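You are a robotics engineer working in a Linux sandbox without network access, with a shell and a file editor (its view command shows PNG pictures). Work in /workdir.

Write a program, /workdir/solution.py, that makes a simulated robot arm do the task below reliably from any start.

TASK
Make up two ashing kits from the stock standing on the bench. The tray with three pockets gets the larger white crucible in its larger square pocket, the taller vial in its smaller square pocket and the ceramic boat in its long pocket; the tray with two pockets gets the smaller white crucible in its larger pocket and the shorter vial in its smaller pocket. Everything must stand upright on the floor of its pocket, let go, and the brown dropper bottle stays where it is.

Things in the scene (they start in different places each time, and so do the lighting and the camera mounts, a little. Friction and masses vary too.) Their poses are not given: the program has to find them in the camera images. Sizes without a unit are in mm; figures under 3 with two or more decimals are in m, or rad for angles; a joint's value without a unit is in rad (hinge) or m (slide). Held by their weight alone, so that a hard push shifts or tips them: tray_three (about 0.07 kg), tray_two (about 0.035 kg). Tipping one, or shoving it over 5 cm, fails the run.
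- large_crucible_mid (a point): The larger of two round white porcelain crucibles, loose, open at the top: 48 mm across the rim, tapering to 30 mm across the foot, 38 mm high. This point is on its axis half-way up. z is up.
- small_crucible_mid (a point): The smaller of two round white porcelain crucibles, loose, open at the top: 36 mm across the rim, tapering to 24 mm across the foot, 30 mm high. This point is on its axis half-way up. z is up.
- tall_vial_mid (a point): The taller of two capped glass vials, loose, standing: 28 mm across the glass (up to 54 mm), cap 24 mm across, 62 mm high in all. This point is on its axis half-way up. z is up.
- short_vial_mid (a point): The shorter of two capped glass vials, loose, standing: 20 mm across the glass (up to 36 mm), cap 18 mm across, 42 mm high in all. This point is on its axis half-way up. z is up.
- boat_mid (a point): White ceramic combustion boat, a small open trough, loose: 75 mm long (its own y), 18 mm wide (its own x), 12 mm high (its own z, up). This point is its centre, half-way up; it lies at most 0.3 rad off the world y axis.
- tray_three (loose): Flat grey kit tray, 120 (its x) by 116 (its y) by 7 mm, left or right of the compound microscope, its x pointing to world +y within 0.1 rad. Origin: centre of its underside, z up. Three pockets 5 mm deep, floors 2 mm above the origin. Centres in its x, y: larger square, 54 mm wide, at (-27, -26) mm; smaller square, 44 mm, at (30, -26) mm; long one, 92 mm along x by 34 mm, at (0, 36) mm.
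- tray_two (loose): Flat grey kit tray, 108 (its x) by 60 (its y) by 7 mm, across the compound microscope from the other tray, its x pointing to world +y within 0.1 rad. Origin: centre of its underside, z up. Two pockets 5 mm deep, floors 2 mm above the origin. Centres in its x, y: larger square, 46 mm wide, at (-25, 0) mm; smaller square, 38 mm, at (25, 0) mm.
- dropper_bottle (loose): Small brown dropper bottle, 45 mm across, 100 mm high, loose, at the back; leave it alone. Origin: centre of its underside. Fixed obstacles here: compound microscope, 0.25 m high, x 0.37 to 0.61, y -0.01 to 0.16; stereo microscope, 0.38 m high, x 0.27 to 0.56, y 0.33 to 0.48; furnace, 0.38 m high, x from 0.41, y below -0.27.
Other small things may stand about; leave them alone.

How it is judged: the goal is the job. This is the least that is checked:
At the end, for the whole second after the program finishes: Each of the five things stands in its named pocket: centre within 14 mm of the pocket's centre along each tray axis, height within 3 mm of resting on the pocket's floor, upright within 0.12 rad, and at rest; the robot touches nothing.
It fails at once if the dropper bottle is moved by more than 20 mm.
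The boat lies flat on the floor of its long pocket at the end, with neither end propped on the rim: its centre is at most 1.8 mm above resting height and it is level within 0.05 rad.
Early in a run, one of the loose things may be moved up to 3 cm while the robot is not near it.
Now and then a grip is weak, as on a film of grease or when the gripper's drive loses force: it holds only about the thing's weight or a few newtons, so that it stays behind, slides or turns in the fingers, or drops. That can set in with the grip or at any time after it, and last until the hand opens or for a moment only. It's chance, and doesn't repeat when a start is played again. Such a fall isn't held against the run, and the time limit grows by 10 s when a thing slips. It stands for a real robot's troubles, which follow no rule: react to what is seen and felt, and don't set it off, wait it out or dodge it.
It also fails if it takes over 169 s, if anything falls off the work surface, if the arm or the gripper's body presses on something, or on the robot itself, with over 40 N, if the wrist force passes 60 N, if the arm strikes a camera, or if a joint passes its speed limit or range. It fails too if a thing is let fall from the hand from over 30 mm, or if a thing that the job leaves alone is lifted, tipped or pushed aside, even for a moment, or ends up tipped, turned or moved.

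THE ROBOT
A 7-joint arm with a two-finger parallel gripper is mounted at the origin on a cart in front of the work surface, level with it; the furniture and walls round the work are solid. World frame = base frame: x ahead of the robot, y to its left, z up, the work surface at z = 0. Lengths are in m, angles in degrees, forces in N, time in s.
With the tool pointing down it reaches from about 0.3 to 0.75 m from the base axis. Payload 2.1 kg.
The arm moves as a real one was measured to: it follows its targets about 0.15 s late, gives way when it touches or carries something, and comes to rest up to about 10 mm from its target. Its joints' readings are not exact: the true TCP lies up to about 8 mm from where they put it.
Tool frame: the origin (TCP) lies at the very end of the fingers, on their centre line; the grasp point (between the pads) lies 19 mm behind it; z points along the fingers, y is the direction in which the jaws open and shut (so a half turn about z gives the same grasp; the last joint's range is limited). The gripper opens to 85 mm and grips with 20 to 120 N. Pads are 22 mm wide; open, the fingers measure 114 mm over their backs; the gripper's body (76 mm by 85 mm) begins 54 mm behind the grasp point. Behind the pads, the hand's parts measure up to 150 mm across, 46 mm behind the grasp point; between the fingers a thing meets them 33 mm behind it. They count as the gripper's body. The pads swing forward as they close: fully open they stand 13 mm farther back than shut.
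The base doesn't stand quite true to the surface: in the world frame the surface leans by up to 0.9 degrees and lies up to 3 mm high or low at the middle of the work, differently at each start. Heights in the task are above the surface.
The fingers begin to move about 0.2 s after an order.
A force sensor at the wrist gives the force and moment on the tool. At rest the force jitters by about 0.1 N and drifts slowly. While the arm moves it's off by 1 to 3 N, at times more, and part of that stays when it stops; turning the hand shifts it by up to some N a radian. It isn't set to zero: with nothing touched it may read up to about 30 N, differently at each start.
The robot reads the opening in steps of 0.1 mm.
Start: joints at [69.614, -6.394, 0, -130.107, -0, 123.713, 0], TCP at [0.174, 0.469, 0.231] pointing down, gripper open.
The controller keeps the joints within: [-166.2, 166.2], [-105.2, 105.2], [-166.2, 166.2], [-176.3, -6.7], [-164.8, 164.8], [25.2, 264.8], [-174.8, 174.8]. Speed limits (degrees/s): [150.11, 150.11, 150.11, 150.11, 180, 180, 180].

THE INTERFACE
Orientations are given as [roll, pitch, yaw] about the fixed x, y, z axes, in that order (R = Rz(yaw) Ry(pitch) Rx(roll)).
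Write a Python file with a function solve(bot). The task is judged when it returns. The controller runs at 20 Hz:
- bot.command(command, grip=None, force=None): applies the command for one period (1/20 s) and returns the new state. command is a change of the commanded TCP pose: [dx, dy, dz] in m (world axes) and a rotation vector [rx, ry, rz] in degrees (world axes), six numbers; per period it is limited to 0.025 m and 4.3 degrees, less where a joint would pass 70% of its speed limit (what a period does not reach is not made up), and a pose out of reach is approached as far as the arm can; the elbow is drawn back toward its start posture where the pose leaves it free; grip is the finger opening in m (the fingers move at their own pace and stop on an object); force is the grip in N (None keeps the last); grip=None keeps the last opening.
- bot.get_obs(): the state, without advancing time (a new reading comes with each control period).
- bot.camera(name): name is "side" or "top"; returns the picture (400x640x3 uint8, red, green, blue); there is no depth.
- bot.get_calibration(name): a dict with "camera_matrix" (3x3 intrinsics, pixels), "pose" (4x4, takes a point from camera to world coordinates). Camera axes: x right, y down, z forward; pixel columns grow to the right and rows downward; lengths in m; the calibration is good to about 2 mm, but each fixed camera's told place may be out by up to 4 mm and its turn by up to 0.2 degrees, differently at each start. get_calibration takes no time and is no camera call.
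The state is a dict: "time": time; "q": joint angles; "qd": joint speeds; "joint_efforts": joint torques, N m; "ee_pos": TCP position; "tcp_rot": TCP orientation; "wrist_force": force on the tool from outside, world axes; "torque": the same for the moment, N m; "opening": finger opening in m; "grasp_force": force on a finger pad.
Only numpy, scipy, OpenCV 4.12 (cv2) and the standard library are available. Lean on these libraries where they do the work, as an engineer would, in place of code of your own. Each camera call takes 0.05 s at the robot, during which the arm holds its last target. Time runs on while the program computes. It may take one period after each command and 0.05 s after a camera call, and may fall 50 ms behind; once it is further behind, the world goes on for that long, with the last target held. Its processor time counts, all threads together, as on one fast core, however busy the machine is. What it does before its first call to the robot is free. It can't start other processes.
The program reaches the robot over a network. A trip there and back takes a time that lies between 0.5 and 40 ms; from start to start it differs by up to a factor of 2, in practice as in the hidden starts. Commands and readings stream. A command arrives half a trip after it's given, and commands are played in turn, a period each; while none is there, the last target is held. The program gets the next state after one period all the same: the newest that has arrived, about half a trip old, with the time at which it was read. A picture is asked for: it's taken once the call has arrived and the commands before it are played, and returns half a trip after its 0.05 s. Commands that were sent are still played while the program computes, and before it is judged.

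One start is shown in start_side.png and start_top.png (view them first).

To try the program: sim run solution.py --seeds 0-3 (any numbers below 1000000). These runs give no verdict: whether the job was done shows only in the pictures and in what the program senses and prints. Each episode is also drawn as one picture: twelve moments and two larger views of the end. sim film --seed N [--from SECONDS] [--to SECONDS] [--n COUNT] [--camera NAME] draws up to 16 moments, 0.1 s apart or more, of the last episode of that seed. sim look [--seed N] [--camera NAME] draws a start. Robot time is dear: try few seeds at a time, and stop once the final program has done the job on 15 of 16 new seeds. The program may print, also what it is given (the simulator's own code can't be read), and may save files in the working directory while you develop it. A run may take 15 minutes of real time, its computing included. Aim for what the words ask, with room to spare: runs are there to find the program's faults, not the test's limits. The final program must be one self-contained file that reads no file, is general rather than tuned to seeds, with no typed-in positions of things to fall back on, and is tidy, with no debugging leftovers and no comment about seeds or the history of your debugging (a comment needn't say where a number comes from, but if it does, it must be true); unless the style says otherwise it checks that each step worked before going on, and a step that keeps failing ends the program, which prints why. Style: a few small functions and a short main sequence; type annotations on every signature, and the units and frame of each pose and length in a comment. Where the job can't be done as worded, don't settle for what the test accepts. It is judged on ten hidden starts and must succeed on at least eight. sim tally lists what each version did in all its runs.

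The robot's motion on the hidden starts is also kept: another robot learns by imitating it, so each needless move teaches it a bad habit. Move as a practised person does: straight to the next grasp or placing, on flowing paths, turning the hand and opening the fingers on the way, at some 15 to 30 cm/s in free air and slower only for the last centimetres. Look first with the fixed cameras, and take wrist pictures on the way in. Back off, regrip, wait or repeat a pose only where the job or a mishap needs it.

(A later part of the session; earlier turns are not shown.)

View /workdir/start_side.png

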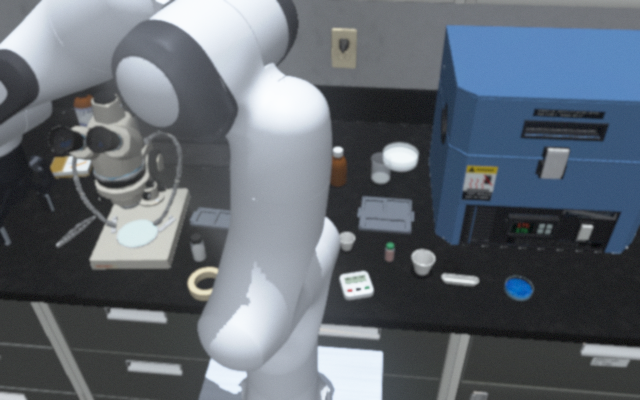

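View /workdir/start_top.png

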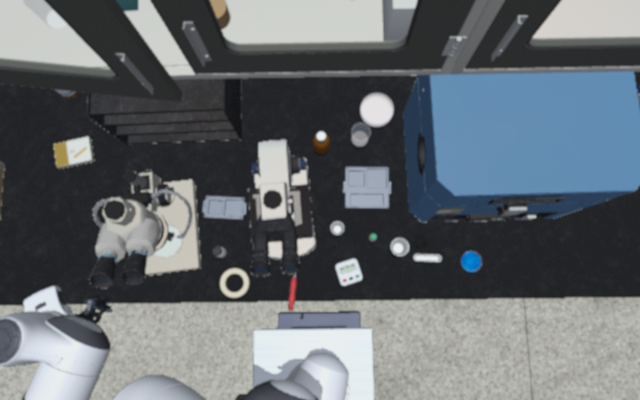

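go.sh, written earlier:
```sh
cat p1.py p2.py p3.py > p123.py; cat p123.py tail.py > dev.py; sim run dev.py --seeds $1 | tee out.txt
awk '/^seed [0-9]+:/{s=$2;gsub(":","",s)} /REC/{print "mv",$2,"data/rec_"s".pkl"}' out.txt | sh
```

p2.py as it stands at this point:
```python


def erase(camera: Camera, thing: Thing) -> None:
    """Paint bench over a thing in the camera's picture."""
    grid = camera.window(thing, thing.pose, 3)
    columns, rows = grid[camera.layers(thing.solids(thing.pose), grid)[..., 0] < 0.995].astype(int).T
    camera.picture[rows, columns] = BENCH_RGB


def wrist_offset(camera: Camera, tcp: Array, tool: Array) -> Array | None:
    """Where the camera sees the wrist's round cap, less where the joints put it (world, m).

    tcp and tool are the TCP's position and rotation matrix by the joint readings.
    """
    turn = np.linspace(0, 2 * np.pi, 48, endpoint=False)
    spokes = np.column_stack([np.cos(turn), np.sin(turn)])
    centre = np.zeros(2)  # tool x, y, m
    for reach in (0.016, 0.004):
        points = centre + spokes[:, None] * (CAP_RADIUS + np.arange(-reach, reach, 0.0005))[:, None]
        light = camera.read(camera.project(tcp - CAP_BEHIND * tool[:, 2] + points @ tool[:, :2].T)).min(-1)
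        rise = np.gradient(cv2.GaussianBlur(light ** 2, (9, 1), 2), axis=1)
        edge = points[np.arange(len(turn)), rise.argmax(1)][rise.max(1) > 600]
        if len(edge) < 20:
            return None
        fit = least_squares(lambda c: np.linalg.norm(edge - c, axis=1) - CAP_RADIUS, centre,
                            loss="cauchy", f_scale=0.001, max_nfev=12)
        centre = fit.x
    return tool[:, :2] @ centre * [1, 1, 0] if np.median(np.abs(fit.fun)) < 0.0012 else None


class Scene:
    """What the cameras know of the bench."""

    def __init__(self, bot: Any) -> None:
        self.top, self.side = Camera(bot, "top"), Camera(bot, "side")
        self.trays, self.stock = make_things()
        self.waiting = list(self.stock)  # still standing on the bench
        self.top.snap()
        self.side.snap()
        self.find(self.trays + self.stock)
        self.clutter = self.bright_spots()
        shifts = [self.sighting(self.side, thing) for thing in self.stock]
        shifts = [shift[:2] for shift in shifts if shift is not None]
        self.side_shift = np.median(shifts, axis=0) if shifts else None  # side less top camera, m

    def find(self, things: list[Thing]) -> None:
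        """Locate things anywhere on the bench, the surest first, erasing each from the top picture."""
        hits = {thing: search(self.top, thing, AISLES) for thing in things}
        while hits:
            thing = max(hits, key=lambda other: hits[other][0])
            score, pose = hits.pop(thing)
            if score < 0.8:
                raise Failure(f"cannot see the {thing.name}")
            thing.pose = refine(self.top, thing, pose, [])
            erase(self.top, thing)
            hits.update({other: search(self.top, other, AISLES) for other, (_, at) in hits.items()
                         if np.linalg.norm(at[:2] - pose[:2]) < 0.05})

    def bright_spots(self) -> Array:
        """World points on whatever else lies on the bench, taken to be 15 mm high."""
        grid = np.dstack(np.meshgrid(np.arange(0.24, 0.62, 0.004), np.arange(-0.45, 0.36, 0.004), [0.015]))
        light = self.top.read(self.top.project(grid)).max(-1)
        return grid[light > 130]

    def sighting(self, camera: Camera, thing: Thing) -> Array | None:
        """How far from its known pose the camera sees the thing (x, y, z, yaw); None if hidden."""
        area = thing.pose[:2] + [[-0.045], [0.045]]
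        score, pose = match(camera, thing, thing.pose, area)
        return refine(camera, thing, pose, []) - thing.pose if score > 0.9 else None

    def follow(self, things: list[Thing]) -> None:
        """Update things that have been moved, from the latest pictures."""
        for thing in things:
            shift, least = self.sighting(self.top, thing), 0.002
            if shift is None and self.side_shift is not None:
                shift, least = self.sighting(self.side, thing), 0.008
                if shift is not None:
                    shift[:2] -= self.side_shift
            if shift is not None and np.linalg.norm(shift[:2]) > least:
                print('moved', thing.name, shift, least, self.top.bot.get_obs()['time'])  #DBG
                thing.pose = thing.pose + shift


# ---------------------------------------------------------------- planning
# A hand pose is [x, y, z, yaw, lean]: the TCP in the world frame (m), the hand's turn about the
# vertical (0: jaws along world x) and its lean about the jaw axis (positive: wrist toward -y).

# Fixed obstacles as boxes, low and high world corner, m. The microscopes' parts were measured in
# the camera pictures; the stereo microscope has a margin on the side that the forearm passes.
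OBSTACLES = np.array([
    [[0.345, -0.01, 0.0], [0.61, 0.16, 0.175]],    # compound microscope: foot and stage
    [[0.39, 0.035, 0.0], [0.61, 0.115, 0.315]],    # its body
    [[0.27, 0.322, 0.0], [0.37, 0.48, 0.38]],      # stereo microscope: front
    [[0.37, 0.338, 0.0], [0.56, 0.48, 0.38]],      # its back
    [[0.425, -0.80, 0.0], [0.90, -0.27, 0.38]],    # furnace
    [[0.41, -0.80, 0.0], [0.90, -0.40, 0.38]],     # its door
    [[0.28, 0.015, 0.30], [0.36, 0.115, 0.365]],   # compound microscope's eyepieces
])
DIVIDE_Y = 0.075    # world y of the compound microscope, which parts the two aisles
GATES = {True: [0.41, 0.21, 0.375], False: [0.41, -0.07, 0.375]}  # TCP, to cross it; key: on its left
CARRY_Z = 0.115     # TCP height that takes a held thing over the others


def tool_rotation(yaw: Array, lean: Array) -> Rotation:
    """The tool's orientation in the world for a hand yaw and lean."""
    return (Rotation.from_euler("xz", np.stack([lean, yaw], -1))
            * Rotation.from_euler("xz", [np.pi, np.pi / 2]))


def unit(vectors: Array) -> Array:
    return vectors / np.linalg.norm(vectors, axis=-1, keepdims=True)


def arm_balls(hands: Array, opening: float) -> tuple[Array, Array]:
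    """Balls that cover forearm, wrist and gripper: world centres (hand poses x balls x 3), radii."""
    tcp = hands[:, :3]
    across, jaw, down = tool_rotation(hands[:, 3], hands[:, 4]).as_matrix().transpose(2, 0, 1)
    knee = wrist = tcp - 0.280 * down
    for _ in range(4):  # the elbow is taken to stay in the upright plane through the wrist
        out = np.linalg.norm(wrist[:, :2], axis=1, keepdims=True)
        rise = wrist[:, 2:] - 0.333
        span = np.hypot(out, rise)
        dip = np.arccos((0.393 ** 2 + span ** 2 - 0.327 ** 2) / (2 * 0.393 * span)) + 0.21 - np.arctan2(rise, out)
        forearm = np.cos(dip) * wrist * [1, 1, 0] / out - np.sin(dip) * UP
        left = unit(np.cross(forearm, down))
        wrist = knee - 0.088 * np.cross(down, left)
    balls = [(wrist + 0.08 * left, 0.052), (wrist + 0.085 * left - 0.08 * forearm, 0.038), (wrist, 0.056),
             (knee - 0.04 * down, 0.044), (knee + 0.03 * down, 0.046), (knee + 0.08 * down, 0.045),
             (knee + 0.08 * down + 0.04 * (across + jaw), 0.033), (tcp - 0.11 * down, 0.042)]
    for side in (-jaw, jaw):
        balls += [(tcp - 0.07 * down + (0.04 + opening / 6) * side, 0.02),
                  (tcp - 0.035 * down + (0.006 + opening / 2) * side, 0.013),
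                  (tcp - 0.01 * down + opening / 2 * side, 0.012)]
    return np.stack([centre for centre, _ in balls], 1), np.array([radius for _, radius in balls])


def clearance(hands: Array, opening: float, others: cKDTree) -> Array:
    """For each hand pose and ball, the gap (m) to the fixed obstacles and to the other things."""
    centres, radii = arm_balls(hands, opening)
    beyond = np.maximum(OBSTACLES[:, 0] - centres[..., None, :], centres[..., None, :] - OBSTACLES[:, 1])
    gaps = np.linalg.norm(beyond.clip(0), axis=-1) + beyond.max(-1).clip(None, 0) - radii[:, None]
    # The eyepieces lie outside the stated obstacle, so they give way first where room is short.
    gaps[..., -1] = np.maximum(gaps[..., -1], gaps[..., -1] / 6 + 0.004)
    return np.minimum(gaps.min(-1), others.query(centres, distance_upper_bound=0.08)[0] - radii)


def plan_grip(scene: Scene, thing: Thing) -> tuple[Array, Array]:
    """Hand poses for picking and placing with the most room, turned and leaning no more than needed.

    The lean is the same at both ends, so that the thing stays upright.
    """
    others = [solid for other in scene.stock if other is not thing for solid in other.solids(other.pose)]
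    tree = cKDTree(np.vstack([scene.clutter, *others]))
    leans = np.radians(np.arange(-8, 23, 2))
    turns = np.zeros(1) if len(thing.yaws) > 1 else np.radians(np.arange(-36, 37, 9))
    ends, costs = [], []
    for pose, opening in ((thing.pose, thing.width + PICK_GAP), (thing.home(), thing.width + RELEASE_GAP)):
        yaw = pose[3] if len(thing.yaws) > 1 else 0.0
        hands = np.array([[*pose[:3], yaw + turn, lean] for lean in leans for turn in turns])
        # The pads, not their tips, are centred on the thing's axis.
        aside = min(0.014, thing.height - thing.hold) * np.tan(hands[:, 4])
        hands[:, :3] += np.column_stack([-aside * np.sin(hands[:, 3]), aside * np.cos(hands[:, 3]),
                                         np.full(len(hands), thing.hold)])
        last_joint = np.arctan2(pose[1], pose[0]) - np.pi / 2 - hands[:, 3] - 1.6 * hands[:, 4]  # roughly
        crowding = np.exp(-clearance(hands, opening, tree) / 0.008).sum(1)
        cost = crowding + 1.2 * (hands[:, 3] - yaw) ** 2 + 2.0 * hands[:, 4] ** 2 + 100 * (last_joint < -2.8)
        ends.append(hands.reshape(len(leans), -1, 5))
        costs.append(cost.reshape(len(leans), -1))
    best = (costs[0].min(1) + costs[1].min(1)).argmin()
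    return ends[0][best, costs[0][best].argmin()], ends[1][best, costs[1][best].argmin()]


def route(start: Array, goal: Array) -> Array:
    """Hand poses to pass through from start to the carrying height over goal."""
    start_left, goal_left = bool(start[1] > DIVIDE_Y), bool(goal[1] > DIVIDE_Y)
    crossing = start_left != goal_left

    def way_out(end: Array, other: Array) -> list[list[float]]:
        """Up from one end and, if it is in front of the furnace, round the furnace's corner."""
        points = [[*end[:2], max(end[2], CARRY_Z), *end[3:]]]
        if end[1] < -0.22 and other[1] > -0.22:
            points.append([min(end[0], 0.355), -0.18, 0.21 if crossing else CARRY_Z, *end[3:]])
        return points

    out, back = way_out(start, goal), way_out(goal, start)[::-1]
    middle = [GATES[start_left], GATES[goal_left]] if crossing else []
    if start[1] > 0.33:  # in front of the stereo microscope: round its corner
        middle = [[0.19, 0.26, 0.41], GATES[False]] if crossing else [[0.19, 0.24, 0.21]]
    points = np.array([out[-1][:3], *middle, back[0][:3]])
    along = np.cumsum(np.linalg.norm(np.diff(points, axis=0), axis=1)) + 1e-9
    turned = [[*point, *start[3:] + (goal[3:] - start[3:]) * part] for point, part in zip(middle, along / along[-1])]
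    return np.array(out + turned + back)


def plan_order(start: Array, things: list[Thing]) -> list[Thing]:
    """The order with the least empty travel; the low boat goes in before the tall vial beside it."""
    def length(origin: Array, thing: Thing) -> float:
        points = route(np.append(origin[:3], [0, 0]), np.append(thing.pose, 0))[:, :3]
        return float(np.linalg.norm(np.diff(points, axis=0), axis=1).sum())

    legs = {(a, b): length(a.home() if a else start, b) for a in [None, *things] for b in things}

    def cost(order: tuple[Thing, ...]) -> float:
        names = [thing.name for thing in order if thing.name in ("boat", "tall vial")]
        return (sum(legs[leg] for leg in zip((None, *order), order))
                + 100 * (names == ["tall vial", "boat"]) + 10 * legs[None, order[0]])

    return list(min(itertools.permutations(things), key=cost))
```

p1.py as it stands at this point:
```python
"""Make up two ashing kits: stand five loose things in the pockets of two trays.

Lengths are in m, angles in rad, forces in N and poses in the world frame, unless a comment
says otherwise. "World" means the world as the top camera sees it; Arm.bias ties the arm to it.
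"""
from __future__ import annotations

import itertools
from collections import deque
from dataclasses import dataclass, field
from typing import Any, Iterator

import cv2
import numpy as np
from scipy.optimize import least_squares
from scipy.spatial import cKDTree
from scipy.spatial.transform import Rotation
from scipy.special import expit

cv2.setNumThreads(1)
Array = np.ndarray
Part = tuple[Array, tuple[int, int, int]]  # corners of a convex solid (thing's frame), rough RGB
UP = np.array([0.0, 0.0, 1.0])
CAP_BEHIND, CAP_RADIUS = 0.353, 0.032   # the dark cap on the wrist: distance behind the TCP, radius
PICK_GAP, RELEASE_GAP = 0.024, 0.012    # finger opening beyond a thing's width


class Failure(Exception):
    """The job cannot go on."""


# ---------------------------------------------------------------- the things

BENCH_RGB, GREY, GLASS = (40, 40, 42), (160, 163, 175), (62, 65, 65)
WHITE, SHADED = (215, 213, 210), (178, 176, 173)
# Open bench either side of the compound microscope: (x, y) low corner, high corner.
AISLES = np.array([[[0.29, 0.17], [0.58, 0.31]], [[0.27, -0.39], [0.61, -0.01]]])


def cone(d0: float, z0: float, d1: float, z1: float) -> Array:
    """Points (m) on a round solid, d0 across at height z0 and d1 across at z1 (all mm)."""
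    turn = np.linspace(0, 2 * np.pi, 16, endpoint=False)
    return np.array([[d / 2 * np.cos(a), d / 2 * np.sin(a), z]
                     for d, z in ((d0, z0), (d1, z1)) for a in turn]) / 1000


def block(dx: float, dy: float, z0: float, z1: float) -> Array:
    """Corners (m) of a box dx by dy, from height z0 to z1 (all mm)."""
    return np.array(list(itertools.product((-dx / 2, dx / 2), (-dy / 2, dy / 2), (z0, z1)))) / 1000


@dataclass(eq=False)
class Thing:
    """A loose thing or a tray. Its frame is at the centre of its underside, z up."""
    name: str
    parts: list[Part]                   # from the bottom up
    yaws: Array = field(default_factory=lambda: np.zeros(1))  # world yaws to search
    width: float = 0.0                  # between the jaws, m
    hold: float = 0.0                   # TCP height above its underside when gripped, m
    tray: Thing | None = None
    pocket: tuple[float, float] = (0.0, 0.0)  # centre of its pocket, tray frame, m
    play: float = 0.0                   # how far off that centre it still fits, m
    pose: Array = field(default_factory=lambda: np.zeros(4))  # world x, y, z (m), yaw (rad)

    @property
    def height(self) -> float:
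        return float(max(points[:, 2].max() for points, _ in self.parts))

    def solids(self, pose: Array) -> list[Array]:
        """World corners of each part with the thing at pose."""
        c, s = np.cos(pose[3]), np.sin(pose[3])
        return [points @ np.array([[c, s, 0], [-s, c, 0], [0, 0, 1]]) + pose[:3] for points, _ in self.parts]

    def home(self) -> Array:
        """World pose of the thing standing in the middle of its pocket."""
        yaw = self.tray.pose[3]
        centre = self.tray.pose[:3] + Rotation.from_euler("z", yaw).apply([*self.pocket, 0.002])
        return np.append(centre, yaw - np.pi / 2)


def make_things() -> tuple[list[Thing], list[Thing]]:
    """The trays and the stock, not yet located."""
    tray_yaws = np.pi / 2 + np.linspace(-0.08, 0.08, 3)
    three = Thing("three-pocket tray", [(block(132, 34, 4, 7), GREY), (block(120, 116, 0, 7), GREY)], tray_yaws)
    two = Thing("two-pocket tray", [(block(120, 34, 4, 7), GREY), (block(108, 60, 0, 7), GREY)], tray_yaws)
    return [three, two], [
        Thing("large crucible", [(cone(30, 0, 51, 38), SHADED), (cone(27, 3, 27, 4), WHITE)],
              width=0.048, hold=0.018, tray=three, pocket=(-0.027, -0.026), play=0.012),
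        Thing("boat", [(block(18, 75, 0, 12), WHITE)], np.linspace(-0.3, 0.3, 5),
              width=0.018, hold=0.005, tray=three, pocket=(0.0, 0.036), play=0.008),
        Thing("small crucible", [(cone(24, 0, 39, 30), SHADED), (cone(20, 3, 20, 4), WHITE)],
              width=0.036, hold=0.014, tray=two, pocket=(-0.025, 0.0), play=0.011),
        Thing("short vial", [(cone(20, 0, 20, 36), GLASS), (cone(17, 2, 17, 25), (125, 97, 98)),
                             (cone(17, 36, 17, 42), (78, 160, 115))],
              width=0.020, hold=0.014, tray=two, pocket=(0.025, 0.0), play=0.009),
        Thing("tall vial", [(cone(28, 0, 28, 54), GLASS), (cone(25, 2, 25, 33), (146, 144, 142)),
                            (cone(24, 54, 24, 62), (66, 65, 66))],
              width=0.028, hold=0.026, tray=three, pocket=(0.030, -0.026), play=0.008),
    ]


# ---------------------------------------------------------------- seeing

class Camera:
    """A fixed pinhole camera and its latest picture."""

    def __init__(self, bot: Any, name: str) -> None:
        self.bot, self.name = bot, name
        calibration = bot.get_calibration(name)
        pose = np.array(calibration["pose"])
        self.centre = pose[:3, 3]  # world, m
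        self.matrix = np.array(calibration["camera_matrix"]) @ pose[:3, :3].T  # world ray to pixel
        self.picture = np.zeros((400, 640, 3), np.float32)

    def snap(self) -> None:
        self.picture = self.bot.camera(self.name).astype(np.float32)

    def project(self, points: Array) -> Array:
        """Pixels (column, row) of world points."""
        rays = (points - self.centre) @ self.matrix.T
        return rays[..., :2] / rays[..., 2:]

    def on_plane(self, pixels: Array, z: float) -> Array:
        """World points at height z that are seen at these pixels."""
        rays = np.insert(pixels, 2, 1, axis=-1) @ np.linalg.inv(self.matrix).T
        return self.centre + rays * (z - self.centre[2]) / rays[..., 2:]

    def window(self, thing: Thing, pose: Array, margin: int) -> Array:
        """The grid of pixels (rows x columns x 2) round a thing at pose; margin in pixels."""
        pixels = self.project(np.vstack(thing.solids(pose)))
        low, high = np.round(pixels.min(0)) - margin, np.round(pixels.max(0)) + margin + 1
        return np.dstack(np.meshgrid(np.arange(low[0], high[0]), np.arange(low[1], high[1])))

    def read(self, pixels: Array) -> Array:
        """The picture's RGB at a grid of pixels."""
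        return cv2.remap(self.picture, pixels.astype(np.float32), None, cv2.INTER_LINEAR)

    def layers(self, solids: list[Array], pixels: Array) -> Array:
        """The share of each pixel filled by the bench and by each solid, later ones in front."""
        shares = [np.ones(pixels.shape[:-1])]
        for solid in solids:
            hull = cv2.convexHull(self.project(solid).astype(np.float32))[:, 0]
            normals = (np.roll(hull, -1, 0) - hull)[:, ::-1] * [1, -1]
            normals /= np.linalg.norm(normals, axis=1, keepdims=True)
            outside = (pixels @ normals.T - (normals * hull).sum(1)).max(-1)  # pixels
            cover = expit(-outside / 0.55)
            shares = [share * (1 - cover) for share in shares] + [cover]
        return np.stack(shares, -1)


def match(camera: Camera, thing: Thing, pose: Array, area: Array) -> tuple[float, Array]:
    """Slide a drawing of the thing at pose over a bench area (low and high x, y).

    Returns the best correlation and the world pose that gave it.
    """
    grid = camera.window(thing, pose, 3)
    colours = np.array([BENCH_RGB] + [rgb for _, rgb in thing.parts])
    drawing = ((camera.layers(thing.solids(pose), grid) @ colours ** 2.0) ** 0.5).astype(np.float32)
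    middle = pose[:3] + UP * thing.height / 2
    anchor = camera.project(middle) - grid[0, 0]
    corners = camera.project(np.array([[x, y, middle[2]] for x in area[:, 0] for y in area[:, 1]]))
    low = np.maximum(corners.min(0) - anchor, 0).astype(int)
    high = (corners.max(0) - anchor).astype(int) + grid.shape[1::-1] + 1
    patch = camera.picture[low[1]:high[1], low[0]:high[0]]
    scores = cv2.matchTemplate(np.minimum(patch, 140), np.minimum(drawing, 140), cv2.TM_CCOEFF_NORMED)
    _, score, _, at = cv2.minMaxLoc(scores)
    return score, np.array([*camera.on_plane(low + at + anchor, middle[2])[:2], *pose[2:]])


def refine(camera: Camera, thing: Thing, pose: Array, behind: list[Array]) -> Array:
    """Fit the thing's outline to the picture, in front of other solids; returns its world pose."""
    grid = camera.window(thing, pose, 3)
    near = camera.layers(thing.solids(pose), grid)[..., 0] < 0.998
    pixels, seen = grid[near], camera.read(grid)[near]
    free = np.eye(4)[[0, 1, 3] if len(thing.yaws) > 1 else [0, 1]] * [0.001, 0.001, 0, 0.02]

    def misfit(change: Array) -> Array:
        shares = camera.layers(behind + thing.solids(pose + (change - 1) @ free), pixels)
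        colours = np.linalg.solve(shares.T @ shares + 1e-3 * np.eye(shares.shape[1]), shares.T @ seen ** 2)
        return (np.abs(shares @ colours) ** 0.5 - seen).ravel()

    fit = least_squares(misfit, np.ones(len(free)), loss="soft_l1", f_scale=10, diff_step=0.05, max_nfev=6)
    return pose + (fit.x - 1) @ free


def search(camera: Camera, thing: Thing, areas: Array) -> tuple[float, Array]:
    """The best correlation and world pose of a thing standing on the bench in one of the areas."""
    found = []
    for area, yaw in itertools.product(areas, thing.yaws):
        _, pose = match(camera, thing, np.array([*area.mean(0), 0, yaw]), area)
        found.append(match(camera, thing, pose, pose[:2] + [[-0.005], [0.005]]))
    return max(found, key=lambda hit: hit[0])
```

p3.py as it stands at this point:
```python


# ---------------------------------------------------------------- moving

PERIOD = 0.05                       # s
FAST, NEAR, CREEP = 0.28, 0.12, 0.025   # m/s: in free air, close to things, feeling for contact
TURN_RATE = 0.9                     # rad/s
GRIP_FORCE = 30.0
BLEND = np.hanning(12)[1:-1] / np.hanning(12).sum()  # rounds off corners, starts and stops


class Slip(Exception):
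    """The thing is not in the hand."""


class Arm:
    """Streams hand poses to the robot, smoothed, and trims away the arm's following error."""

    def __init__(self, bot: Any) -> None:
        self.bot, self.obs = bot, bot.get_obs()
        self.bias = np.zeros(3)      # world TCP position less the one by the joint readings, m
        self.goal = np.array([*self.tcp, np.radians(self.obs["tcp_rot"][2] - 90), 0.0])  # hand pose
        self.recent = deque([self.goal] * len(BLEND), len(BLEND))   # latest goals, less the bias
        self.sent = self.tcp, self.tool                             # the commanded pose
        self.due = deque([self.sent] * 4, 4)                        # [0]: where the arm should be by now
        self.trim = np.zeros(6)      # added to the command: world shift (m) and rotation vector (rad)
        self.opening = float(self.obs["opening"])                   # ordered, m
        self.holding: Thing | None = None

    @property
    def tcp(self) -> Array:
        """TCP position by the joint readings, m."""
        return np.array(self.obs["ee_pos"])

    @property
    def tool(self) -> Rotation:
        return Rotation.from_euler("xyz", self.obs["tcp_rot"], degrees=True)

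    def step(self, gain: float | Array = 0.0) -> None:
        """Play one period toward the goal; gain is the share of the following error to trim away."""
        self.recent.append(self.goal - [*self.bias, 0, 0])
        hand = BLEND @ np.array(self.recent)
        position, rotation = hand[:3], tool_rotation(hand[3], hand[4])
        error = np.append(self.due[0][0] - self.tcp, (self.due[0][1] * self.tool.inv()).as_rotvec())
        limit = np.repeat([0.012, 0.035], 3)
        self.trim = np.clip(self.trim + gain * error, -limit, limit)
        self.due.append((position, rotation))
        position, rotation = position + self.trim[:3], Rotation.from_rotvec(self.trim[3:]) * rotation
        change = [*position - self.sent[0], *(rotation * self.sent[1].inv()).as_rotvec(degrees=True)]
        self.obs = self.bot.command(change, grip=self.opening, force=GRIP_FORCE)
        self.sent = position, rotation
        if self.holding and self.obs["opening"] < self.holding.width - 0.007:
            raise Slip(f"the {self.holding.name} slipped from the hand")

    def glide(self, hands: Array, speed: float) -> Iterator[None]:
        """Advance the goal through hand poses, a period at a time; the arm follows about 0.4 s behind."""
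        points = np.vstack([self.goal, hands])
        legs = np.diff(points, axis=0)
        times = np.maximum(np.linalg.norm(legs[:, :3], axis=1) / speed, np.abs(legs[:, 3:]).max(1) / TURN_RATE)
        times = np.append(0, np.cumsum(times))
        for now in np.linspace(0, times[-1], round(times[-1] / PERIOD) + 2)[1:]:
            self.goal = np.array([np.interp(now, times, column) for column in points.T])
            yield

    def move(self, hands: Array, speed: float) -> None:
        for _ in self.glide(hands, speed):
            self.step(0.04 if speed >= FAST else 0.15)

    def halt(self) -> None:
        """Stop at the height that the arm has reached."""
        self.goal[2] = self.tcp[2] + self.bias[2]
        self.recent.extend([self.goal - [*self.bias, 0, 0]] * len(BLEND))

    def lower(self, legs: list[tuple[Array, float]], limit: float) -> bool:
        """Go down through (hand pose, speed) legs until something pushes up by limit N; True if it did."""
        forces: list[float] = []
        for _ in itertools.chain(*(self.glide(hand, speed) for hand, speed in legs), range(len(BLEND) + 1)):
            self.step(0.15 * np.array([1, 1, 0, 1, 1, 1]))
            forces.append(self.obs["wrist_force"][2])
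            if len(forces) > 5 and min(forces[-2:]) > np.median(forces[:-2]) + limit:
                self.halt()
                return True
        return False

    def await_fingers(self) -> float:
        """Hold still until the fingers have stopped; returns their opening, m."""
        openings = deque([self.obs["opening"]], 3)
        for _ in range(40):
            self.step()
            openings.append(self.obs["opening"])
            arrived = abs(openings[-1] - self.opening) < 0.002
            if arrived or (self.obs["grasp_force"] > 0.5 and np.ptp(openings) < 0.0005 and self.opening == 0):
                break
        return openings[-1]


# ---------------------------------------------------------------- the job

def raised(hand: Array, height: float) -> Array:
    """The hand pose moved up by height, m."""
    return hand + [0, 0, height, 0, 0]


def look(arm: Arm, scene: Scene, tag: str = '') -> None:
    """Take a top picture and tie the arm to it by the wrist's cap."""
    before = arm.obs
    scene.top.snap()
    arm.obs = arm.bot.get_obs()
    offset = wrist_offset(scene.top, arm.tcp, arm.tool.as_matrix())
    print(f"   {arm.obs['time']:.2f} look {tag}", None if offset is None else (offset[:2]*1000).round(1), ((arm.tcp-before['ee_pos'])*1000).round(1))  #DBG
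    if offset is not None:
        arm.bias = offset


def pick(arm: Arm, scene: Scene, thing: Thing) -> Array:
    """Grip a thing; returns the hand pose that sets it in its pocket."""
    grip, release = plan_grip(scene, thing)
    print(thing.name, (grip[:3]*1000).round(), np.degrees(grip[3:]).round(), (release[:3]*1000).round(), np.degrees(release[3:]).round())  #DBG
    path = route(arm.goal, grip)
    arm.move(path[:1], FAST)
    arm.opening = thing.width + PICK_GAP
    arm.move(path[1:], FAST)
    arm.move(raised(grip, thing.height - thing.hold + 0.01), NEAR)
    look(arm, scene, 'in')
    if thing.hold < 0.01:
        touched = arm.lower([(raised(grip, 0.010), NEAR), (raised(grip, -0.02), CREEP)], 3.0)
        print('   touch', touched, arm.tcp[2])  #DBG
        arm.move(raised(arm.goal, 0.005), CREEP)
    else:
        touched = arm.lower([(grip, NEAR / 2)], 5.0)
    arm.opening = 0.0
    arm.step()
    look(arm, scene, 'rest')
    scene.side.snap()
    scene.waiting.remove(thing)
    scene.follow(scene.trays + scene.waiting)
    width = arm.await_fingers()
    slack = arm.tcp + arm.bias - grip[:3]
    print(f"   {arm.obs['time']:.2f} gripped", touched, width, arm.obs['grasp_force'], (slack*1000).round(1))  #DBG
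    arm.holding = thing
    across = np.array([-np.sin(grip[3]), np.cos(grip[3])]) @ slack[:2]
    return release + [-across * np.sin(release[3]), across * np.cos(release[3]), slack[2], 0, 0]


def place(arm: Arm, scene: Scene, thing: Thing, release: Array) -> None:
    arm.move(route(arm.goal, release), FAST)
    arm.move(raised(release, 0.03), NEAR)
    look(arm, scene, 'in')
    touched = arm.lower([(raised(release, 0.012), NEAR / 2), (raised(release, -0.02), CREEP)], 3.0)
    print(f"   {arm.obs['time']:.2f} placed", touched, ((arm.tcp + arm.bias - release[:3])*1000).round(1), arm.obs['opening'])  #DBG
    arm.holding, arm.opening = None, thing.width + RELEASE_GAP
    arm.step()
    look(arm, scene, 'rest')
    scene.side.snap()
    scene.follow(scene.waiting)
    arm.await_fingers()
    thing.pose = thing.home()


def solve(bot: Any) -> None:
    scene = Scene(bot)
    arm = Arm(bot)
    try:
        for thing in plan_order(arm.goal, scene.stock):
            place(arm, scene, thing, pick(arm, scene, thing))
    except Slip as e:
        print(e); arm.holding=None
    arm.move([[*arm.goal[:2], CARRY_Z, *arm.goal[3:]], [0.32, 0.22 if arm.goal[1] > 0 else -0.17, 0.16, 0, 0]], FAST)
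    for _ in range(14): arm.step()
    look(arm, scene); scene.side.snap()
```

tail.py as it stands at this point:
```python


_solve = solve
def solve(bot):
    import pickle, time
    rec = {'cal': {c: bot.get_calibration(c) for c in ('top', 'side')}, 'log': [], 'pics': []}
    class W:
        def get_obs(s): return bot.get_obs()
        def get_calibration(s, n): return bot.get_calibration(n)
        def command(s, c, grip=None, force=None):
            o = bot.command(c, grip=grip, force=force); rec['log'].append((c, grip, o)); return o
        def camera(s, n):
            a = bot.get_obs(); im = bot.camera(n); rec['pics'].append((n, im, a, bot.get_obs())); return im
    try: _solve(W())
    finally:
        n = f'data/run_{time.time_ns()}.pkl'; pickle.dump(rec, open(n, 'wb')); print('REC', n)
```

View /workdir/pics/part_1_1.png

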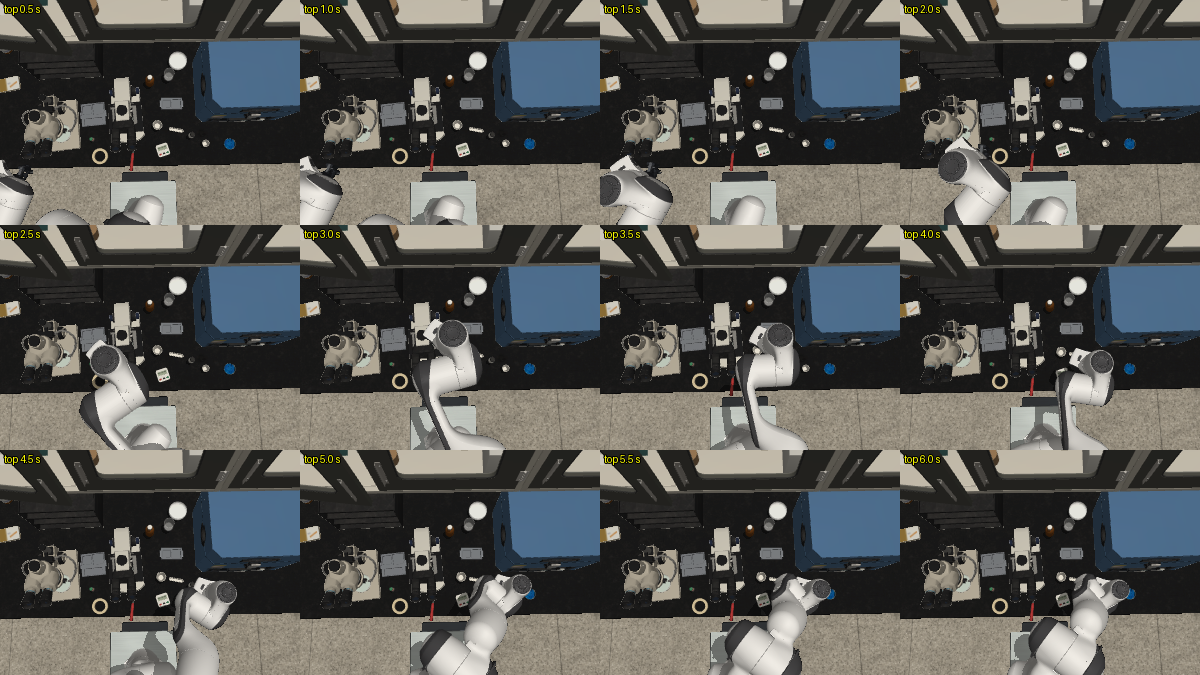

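```bash
cd /workdir; python3 - <<'E'
s=open('p2.py').read()
s=s.replace('''        cost = crowding + 1.2 * (hands[:, 3] - yaw) ** 2 + 2.0 * hands[:, 4] ** 2 + 100 * (last_joint < -2.8)
''','''        # Leaning in toward the base would straighten the wrist into its singularity.
        wrist = hands[:, :3] - tool_rotation(hands[:, 3], hands[:, 4]).apply(TOOL_LENGTH * UP)
        cramped = ((0.41 - np.hypot(wrist[:, 0], wrist[:, 1])).clip(0) / 0.02) ** 2
        cost = (crowding + cramped + 100 * (last_joint < -2.8)
                + 1.2 * (hands[:, 3] - yaw) ** 2 + 2.0 * hands[:, 4] ** 2)
''').replace("tcp - 0.280 * down","tcp - TOOL_LENGTH * down")
s=s.replace("0.21 if crossing else CARRY_Z, *end[3:]])","0.21 if crossing else CARRY_Z,\n                           end[3], min(end[4], (end[4] + 2 * other[4]) / 3)])")
open('p2.py','w').write(s)
s=open('p1.py').read()
s=s.replace("CAP_BEHIND, CAP","TOOL_LENGTH = 0.2804                    # from the sixth joint's level to the TCP\nCAP_BEHIND, CAP")
s=s.replace("width=0.020, hold=0.014","width=0.020, hold=0.017").replace("width=0.036, hold=0.014","width=0.036, hold=0.015").replace("hold=0.018","hold=0.020").replace("hold=0.005","hold=0.006")
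open('p1.py','w').write(s)
s=open('p3.py').read()
a=s.index("class Arm:");b=s.index("# ---------------------------------------------------------------- the job")
s=s[:a]+'''def jacobian(q: Array) -> Array:
    """World twist of the TCP (m, rad) per joint turn (rad), at joint angles q (rad)."""
    frame, axes, origins = np.eye(4), [], []
    for (a, d, twist), angle in zip(LINKS, q):
        c, s, ct, st = np.cos(angle), np.sin(angle), np.cos(np.radians(twist)), np.sin(np.radians(twist))
        frame = frame @ [[c, -s, 0, a], [s * ct, c * ct, -st, -st * d], [s * st, c * st, ct, ct * d], [0, 0, 0, 1]]
        axes.append(frame[:3, 2])
        origins.append(frame[:3, 3])
    tcp = origins[-1] + TOOL_LENGTH * axes[-1]
    return np.vstack([np.cross(axes, tcp - origins).T, np.transpose(axes)])


def twist_to(hand: Array, position: Array, rotation: Rotation) -> Array:
    """World shift (m) and rotation vector (rad) that take a TCP pose to a hand pose."""
    return np.append(hand[:3] - position, (tool_rotation(hand[3], hand[4]) * rotation.inv()).as_rotvec())


class Arm:
    """Streams hand poses to the robot, smoothed, and makes up for the arm's following error."""

    def __init__(self, bot: Any) -> None:
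        self.bot, self.obs = bot, bot.get_obs()
        self.bias = np.zeros(3)      # world TCP position less the one by the joint readings, m
        self.goal = np.array([*self.tcp, np.radians(self.obs["tcp_rot"][2] - 90), 0.0])  # hand pose
        self.recent = deque([self.goal] * len(BLEND), len(BLEND))   # latest goals, less the bias
        self.hand = self.goal                                       # their blend
        self.due, self.pace = self.goal, np.zeros(5)   # where a true arm would be by now, and its speed
        self.clock = self.obs["time"]
        self.sent = self.tcp, self.tool                # the commanded TCP pose
        self.drag = np.zeros(7)      # lead given to each joint against its friction, rad
        self.trim = np.zeros(6)      # learnt rest of the error: world shift (m), rotation vector (rad)
        self.opening = float(self.obs["opening"])      # as ordered, m
        self.holding: Thing | None = None

    @property
    def tcp(self) -> Array:
        """TCP position by the joint readings, m."""
        return np.array(self.obs["ee_pos"])

    @property
    def tool(self) -> Rotation:
        return Rotation.from_euler("xyz", self.obs["tcp_rot"], degrees=True)

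    def learn(self, gain: float) -> None:
        """Add a share of the error that the arm's lag does not explain to the trim."""
        for _ in range(round((self.obs["time"] - self.clock) / 0.01)):
            self.pace = self.pace + 0.01 * (self.hand - self.due - 0.15 * self.pace) / 0.012
            self.due = self.due + 0.01 * self.pace
        self.clock = self.obs["time"]
        limit = np.repeat([0.012, 0.035], 3)
        self.trim = np.clip(self.trim + gain * twist_to(self.due, self.tcp, self.tool), -limit, limit)

    def step(self, gain: float = 0.0) -> None:
        """Play one period toward the goal; gain is the rate at which the trim is learnt."""
        self.learn(gain)
        self.recent.append(self.goal - [*self.bias, 0, 0])
        last, self.hand = self.hand, BLEND @ np.array(self.recent)
        joints = jacobian(np.radians(self.obs["q"]))
        turn = np.linalg.pinv(joints) @ twist_to(self.hand, last[:3], tool_rotation(last[3], last[4]))
        self.drag = np.clip(self.drag + 6 * turn, -FRICTION, FRICTION)
        lead = self.trim + joints @ self.drag
        position = self.hand[:3] + lead[:3]
        rotation = Rotation.from_rotvec(lead[3:]) * tool_rotation(self.hand[3], self.hand[4])
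        change = [*position - self.sent[0], *(rotation * self.sent[1].inv()).as_rotvec(degrees=True)]
        self.obs = self.bot.command(change, grip=self.opening, force=GRIP_FORCE)
        self.sent = position, rotation
        TRACE.append((self.obs['time'], self.hand, self.due, self.tcp, self.trim))  #DBG
        if self.holding and self.obs["opening"] < self.holding.width - 0.007:
            raise Slip(f"the {self.holding.name} slipped from the hand")

    def glide(self, hands: Array, speed: float) -> Iterator[None]:
        """Advance the goal through hand poses, a period at a time; the arm follows about 0.4 s behind."""
        points = np.vstack([self.goal, hands])
        legs = np.diff(points, axis=0)
        times = np.maximum(np.linalg.norm(legs[:, :3], axis=1) / speed, np.abs(legs[:, 3:]).max(1) / TURN_RATE)
        times = np.append(0, np.cumsum(times))
        for now in np.linspace(0, times[-1], int(times[-1] / PERIOD) + 2)[1:]:
            self.goal = np.array([np.interp(now, times, column) for column in points.T])
            yield

    def move(self, hands: Array, speed: float) -> None:
        for _ in self.glide(hands, speed):
            self.step(0.02 if speed >= FAST else 0.1)

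    def lower(self, legs: list[tuple[Array, float]], limit: float) -> bool:
        """Go down through (hand pose, speed) legs; stop and return True on a push of limit N from below."""
        forces: list[float] = []
        for _ in itertools.chain(*(self.glide(hand, speed) for hand, speed in legs), range(len(BLEND))):
            self.step(0.15)
            forces.append(self.obs["wrist_force"][2])
            noise = 20 * abs(self.pace[2])  # the sensor is off by more at speed
            if len(forces) > 5 and min(forces[-2:]) > np.median(forces[-12:-2]) + limit + noise:
                self.goal = np.array([*self.goal[:2], self.tcp[2] + self.bias[2], *self.goal[3:]])
                self.hand = self.due = self.goal - [*self.bias, 0, 0]
                self.recent.extend([self.hand] * len(BLEND))
                self.pace = np.zeros(5)
                return True
        return False

    def await_fingers(self) -> float:
        """Hold still until the fingers have moved and stopped; returns their opening, m."""
        openings = [self.obs["opening"]]
        for _ in range(30):
            self.step()
            openings.append(self.obs["opening"])
            if abs(openings[-1] - self.opening) < 0.002:
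                break
            if abs(openings[-1] - openings[0]) > 0.002 and abs(openings[-1] - openings[-2]) < 0.0005:
                break
        return openings[-1]


'''+s[b:]
s=s.replace("GRIP_FORCE = 30.0\n","""GRIP_FORCE = 30.0
TRACE = []  #DBG
# The arm's modified Denavit-Hartenberg table: a (m), d (m), twist (degrees).
LINKS = [(0, 0.333, 0), (0, 0, -90), (0, 0.316, 90), (0.0825, 0, 90), (-0.0825, 0.384, -90), (0, 0, 90), (0.088, 0, 90)]
FRICTION = np.array([3, 4, 2, 2, 13, 16, 12]) / 1000   # how far each joint trails its target, rad
""")
a=s.index("def look(");b=s.index("def solve")
s=s[:a]+'''def look(arm: Arm, scene: Scene, tag: str = '') -> None:
    """Take a top picture and tie the arm to it by the wrist's cap."""
    before = arm.obs
    scene.top.snap()
    arm.obs = arm.bot.get_obs()
    offset = wrist_offset(scene.top, arm.tcp, arm.tool.as_matrix())
    print(f"   {arm.obs['time']:.2f} look {tag}", None if offset is None else (offset[:2]*1000).round(1), ((arm.tcp-before['ee_pos'])*1000).round(1))  #DBG
    if offset is not None and tag == 'in':
        arm.bias = offset


def pick(arm: Arm, scene: Scene, thing: Thing) -> Array:
    """Grip a thing; returns the hand pose that sets it in its pocket."""
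    grip, release = plan_grip(scene, thing)
    print(thing.name, (grip[:3]*1000).round(), np.degrees(grip[3:]).round(), (release[:3]*1000).round(), np.degrees(release[3:]).round())  #DBG
    path = route(arm.goal, grip)
    arm.move(path[:1], FAST)
    arm.opening = thing.width + PICK_GAP
    arm.move(path[1:], FAST)
    arm.move(raised(grip, thing.height - thing.hold + 0.01), NEAR)
    look(arm, scene, 'in')
    if thing.hold < 0.01:
        touched = arm.lower([(raised(grip, 0.012), NEAR), (raised(grip, -0.025), CREEP)], 1.5)
        print('   touch', touched, arm.tcp[2])  #DBG
        arm.move(raised(arm.goal, 0.008), NEAR)
        for _ in range(6): arm.step(0.1)
    else:
        touched = arm.lower([(grip, NEAR / 2)], 4.0)
    arm.opening = 0.0
    arm.step()
    look(arm, scene, 'rest')
    scene.side.snap()
    scene.waiting.remove(thing)
    scene.follow(scene.trays + scene.waiting)
    width = arm.await_fingers()
    slack = arm.tcp + arm.bias - grip[:3]
    print(f"   {arm.obs['time']:.2f} gripped", touched, width, arm.obs['grasp_force'], (slack*1000).round(1))  #DBG
    arm.holding = thing
    across = np.array([-np.sin(grip[3]), np.cos(grip[3])]) @ slack[:2]
    arm.move(raised(arm.goal, 0.03), NEAR)
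    return release + [-across * np.sin(release[3]), across * np.cos(release[3]), slack[2], 0, 0]


def place(arm: Arm, scene: Scene, thing: Thing, release: Array) -> None:
    arm.move(route(arm.goal, release), FAST)
    arm.move(raised(release, 0.03), NEAR)
    look(arm, scene, 'in')
    touched = arm.lower([(raised(release, 0.012), NEAR / 2), (raised(release, -0.02), CREEP)], 1.0)
    print(f"   {arm.obs['time']:.2f} placed", touched, ((arm.tcp + arm.bias - release[:3])*1000).round(1), arm.obs['opening'], round(arm.obs['grasp_force']))  #DBG
    arm.holding, arm.opening = None, arm.obs['opening'] + 0.005
    arm.step()
    look(arm, scene, 'rest')
    scene.side.snap()
    scene.follow(scene.waiting)
    arm.await_fingers()
    arm.move(raised(arm.goal, 0.015), NEAR / 2)
    arm.opening = thing.width + RELEASE_GAP
    arm.move(raised(arm.goal, max(thing.height - thing.hold - 0.005, 0.015)), NEAR)
    thing.pose = thing.home()


'''+s[b:]
open('p3.py','w').write(s)
E
sed -i "s/rec = {'cal'/rec = {'trace': TRACE, 'cal'/" tail.py
cat p1.py p2.py > p12.py;OMP_NUM_THREADS=1 python3 t8.py | awk '{print}' | cut -c1-200; sh go.sh 2-3
```

```text
 0 boat    [357. 261.] [ 505. -158.]   6  -6   2 |  -7 bulge sterF@83% eye  32 sp 0.5 q3  22 q7  70 q4 163 |  -5 bulge sterF@ 0% eye  32 sp 0.4 q3  25 q7 111 q4 149
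 1 large c [419. -67.] [514. 231.]   9 -36  14 |   4 bulge body @80% eye   2 sp 0.4 q3   7 q7 135 q4 146 | -10 wrist body @77% eye  -4 sp 0.4 q3  21 q7 135 q4 146
 1 small c [ 325. -306.] [ 532. -171.]   0   0   0 |  -9 wrist body @ 8% eye  -3 sp 0.4 q3  29 q7 139 q4 153 |  27 prot  furn @ 0% eye  36 sp 0.5 q3  11 q7 138 q4 158
 2 large c [366. 250.] [ 558. -188.] -18   0   2 |   2 bulge sterF@82% eye  23 sp 0.5 q3  19 q7  45 q4 164 |   4 bulge sterF@ 0% eye  21 sp 0.5 q3  28 q7 118 q4 150
 2 small c [428. -65.] [500. 235.]   9 -27  14 |   3 bulge body @81% eye   5 sp 0.4 q3   6 q7 133 q4 145 |  -6 wrist body @77% eye  -4 sp 0.4 q3  21 q7 133 q4 145
 3 boat    [ 367. -240.] [442. 245.] -16   1   0 |   2 kn    furn @49% eye  41 sp 0.5 q3   6 q7 110 q4 153 |   4 bulge sterF@67% eye  24 sp 0.4 q3  24 q7 108 q4 150
 3 tall vi [353. 248.] [503. 280.]  27   9  16 |   1 bulge sterF@23% eye  -0 sp 1.0 q3   8 q7 120 q4 150 |   8 bulge sterB@77% eye   0 sp 0.4 q3   8 q7 120 q4 150
 6 boat    [422. -80.] [ 502. -159.] -12  -1  12 |   4 bulge body @98% eye  -7 sp 0.4 q3  55 q7 129 q4 150 |   0 cap   furn @55% eye  -7 sp 0.5 q3  18 q7 128 q4 150
 6 small c [ 331. -325.] [511. 227.]   9   0   0 |   0 cap   furn @ 0% eye  45 sp 0.5 q3  10 q7 146 q4 157 |  12 wrist body @84% eye  26 sp 0.4 q3  29 q7 145 q4 153
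 7 small c [429. -73.] [504. 218.]  -9   0  -4 |  -6 bulge body @66% eye -66 sp 0.5 q3   4 q7 111 q4 150 |  -6 bulge body @ 8% eye -66 sp 0.4 q3  18 q7  89 q4 150
 8 boat    [350. 249.] [ 495. -153.]   4   3   4 |   0 bulge sterF@83% eye  14 sp 0.5 q3  24 q7  75 q4 164 |   3 bulge sterF@ 0% eye  16 sp 0.4 q3  27 q7 123 q4 153
 9 short v [368. 255.] [ 546. -133.] -27   0   4 |   1 bulge sterF@83% eye  21 sp 0.5 q3  18 q7  39 q4 165 |   3 bulge sterF@ 0% eye  21 sp 0.4 q3  28 q7 116 q4 151
 9 small c [435. -67.] [ 550. -185.]   9   0  -4 |  -5 bulge body @65% eye -69 sp 0.5 q3   7 q7 114 q4 150 |  -5 bulge body @15% eye -68 sp 0.5 q3   6 q7 105 q4 150
10 small c [432. -77.] [496. 219.]   0   0  -4 |  -5 bulge body @66% eye -62 sp 0.5 q3   1 q7 100 q4 150 |  -5 bulge body @ 9% eye -62 sp 0.4 q3  19 q7  96 q4 150
11 boat    [350. 244.] [ 486. -154.]  12  -5   4 |  -0 bulge sterF@83% eye  10 sp 0.5 q3  26 q7  85 q4 164 |   3 bulge sterF@ 0% eye  13 sp 0.4 q3  25 q7 116 q4 153
11 small c [413. -72.] [473. 235.]   9  -9  12 |   0 bulge body @81% eye  -9 sp 0.4 q3   5 q7 132 q4 148 |  -3 wrist body @78% eye  -9 sp 0.4 q3  19 q7 132 q4 148
12 short v [363. 255.] [ 533. -123.] -18   0   4 |   1 bulge sterF@83% eye  20 sp 0.5 q3  20 q7  49 q4 165 |   3 bulge sterF@ 0% eye  21 sp 0.4 q3  27 q7 116 q4 151
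12 large c [432. -66.] [513. 217.]   0   0  -4 |  -4 bulge body @66% eye -69 sp 0.4 q3   5 q7 111 q4 150 |  -5 bulge body @ 8% eye -69 sp 0.4 q3  19 q7  96 q4 150
13 small c [365. 252.] [512. 225.] -18   0   2 |   1 bulge sterF@83% eye  24 sp 0.5 q3  19 q7  45 q4 164 |   3 bulge sterF@ 0% eye  25 sp 0.5 q3   9 q7  72 q4 150
15 short v [356. 253.] [495. 275.]  27   9  16 |  -4 bulge sterF@84% eye  -6 sp 0.8 q3  45 q7 127 q4 168 |  -3 bulge sterF@ 0% eye   4 sp 0.4 q3  15 q7 125 q4 149
seed 2: ran (49.18 s, 0.14 s of it while the program computed)
  peaks (forces smoothed over 0.04 s; joint_speed as a share of its limit): {'wrist_N': 28.69, 'joint_speed': 0.45}
  printed:
    large crucible [366. 250.  20.] [-18.   2.] [ 558. -188.   22.] [0. 2.]
       2.52 look in [ 4.6 -1.9] [-0.5  0.8 -9.1]
       3.64 look rest [ 2.7 -2.3] [ 0.1  0.2 -0.1]
    moved boat [ 0.00974786  0.02769113  0.         -0.00178968] 0.002 3.7
       4.00 gripped False 0.044954 30.62212535063736 [ 1.2  1.1 -1.3]
       8.27 look in [ 2.8 -1.3] [ 0.7 -0.2 -9.8]
       9.62 placed True [ 0.8  1.8 -3.1] 0.044954 31
       9.73 look rest [ 0.1 -1.7] [ 0.2 -0.2  0. ]
    boat [ 417. -138.    6.] [-14.   8.] [ 498. -155.    8.] [-5.  8.]
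       11.96 look in [ 1.4 -0.5] [ 0.6 -1.3 -8.9]
       touch True 0.0004279259790987526
       13.68 look rest [ 0.1 -0.9] [-0.4  0.3  0.1]
       14.03 gripped True 0.016492 29.646094824420288 [ 1.3  2.1 -3.2]
       15.65 look in [ 2.  -2.3] [-0.1 -0.5 -9.6]
       16.90 placed True [ 1.  -0.2  0.6] 0.016492 31
       17.02 look rest [ 0.3 -0.6] [-0.  0. -0.]
    short vial [ 374. -234.   17.] [-36.  22.] [502. 288.  19.] [18. 22.]
       19.39 look in [-2.6  0.5] [ 2.1  1.  -9.5]
       20.01 look rest [ 1.1 -0.2] [-0.2 -0.4  0. ]
       20.37 gripped True 0.016359000000000002 39.31339229821617 [-1.6  5.4 30.6]
       24.33 look in [-0.2 -3.5] [  5.4   4.8 -16.4]
       26.48 placed False [ -0.1  -0.6 -20.8] 0.016359000000000002 31
       26.60 look rest [ 2.3 -2.5] [0.4 0.2 0. ]
    tall vial [ 341. -311.   26.] [9. 2.] [ 562. -131.   28.] [0. 2.]
       31.27 look in [-2.7  3.6] [  1.6  -6.4 -11.9]
       32.68 look rest [0.4 0.6] [ 0.1  0.  -0.1]
       33.04 gripped False 0.026600000000000002 30.895242981787305 [ 1.8 -1.2 -3.3]
       35.40 look in [1.3 0.9] [-1.6 -1.8 -8.9]
       36.65 placed True [ 0.7 -0.8  1.3] 0.026600000000000002 31
       36.76 look rest [ 0.7 -1.3] [-0.  -0.1 -0. ]
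    small crucible [428. -65.  15.] [ 9. 14.] [500. 235.  17.] [-27.  14.]
       38.92 look in [ 2.7 -2.4] [ 0.5 -0.1 -6. ]
       39.98 look rest [ 0.8 -1.4] [0. 0. 0.]
       40.34 gripped False 0.032984 29.395595261260077 [ 5.  -1.4 -2.3]
       44.50 look in [ 2.3 -0.1] [ 1.4 -0.3 -6.1]
       45.50 placed True [ 1.3 -0.4  4.6] 0.032984 30
       45.61 look rest [ 1.6 -1.2] [ 0.1 -0.   0. ]
       47.83 look  [ 3.3 -1.9] [ 0.5 -0.9  0.1]
    REC data/run_1799219333451142571.pkl
seed 3: ran (48.07 s, 0.21 s of it while the program computed)
  peaks (forces smoothed over 0.04 s; joint_speed as a share of its limit): {'wrist_N': 14.48, 'joint_speed': 0.53}
  printed:
    short vial [431. -78.  17.] [ 0. 14.] [ 529. -136.   19.] [ 0. 14.]
       4.29 look in [-2.1 -7.6] [ 2.  -0.7 -9.5]
       5.51 look rest [-2.3 -3.7] [ 1.1  0.2 -0.1]
    moved large crucible [-0.01992958  0.00041964  0.          0.        ] 0.002 5.5667
       5.87 gripped False 0.01862 30.988181282300502 [ 3.2  0.2 -3.9]
       7.48 look in [-1.  -4.9] [ -1.1   1.5 -11.7]
       8.63 placed True [1.3 1.2 2.1] 0.01862 31
       8.75 look rest [-1.2 -4.2] [ 0. -0.  0.]
    small crucible [ 402. -165.   15.] [0. 0.] [ 525. -189.   17.] [0. 0.]
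       10.82 look in [ 0.4 -4.6] [ 0.7  0.  -6. ]
       11.89 look rest [-1.9 -3. ] [ 0.   0.2 -0. ]
       12.25 gripped False 0.032851000000000005 29.60580524581019 [ 5.3 -2.1 -3.7]
       13.97 look in [-1.2 -4. ] [ -2.5   0.8 -10.6]
       15.12 placed True [-0.1 -1.5  2.7] 0.032718000000000004 30
       15.23 look rest [-2.2 -3.4] [ 0. -0. -0.]
    boat [ 367. -240.    6.] [-16.   0.] [442. 245.   8.] [1. 0.]
       17.81 look in [-3.3 -3.3] [ 2.1 -0.3 -9.2]
       touch True -0.0032779420378250892
       19.68 look rest [-2.2 -2.6] [-0. -0.  0.]
       20.03 gripped True 0.016492 29.61471797665581 [ 3.1  0.2 -7.2]
       24.55 look in [ 1.2 -4.5] [-0.1  0.4 -5.6]
       25.50 placed True [1.7 0.3 8. ] 0.016492 33
       25.62 look rest [-0.7 -6.2] [0.1 0.1 0. ]
    tall vial [353. 248.  26.] [27. 16.] [503. 280.  28.] [ 9. 16.]
       27.54 look in [ 2.4 -0.6] [-7.2 -0.6 -4. ]
       28.96 look rest [-1.4 -5.5] [0.2 0.3 0.2]
       29.32 gripped False 0.026733 30.267607472505063 [ 3.  -0.8 -2.2]
       30.93 look in [-2.3 -5.1] [ -0.    0.4 -11.2]
       31.98 placed True [2.1 0.7 3.6] 0.026733 31
       32.10 look rest [-1.1 -5.2] [0.  0.1 0. ]
    large crucible [ 309. -319.   20.] [ 0. -2.] [504. 218.  22.] [ 0. -2.]
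       37.12 look in [-3.2 -4.2] [ 0.7 -0.2 -9.3]
       38.24 look rest [-2.  -1.8] [ 0.  -0.2 -0.1]
       38.60 gripped False 0.044954 30.472096401499584 [ 0.6 -0.6 -3.3]
       43.22 look in [ 0.9 -4.1] [ 0.7  0.3 -6. ]
       44.27 placed True [ 3.1 -0.2  5.9] 0.044954 31
       44.38 look rest [-0.4 -5.5] [ 0.1 -0.   0. ]
       46.66 look  [ 0.4 -5. ] [ 0.2 -0.3  0. ]
    REC data/run_1799219277355966553.pkl
seed 2 drawn, picture: /workdir/pics/film_25_2.png
seed 3 drawn, picture: /workdir/pics/film_25_3.png
2 run
```

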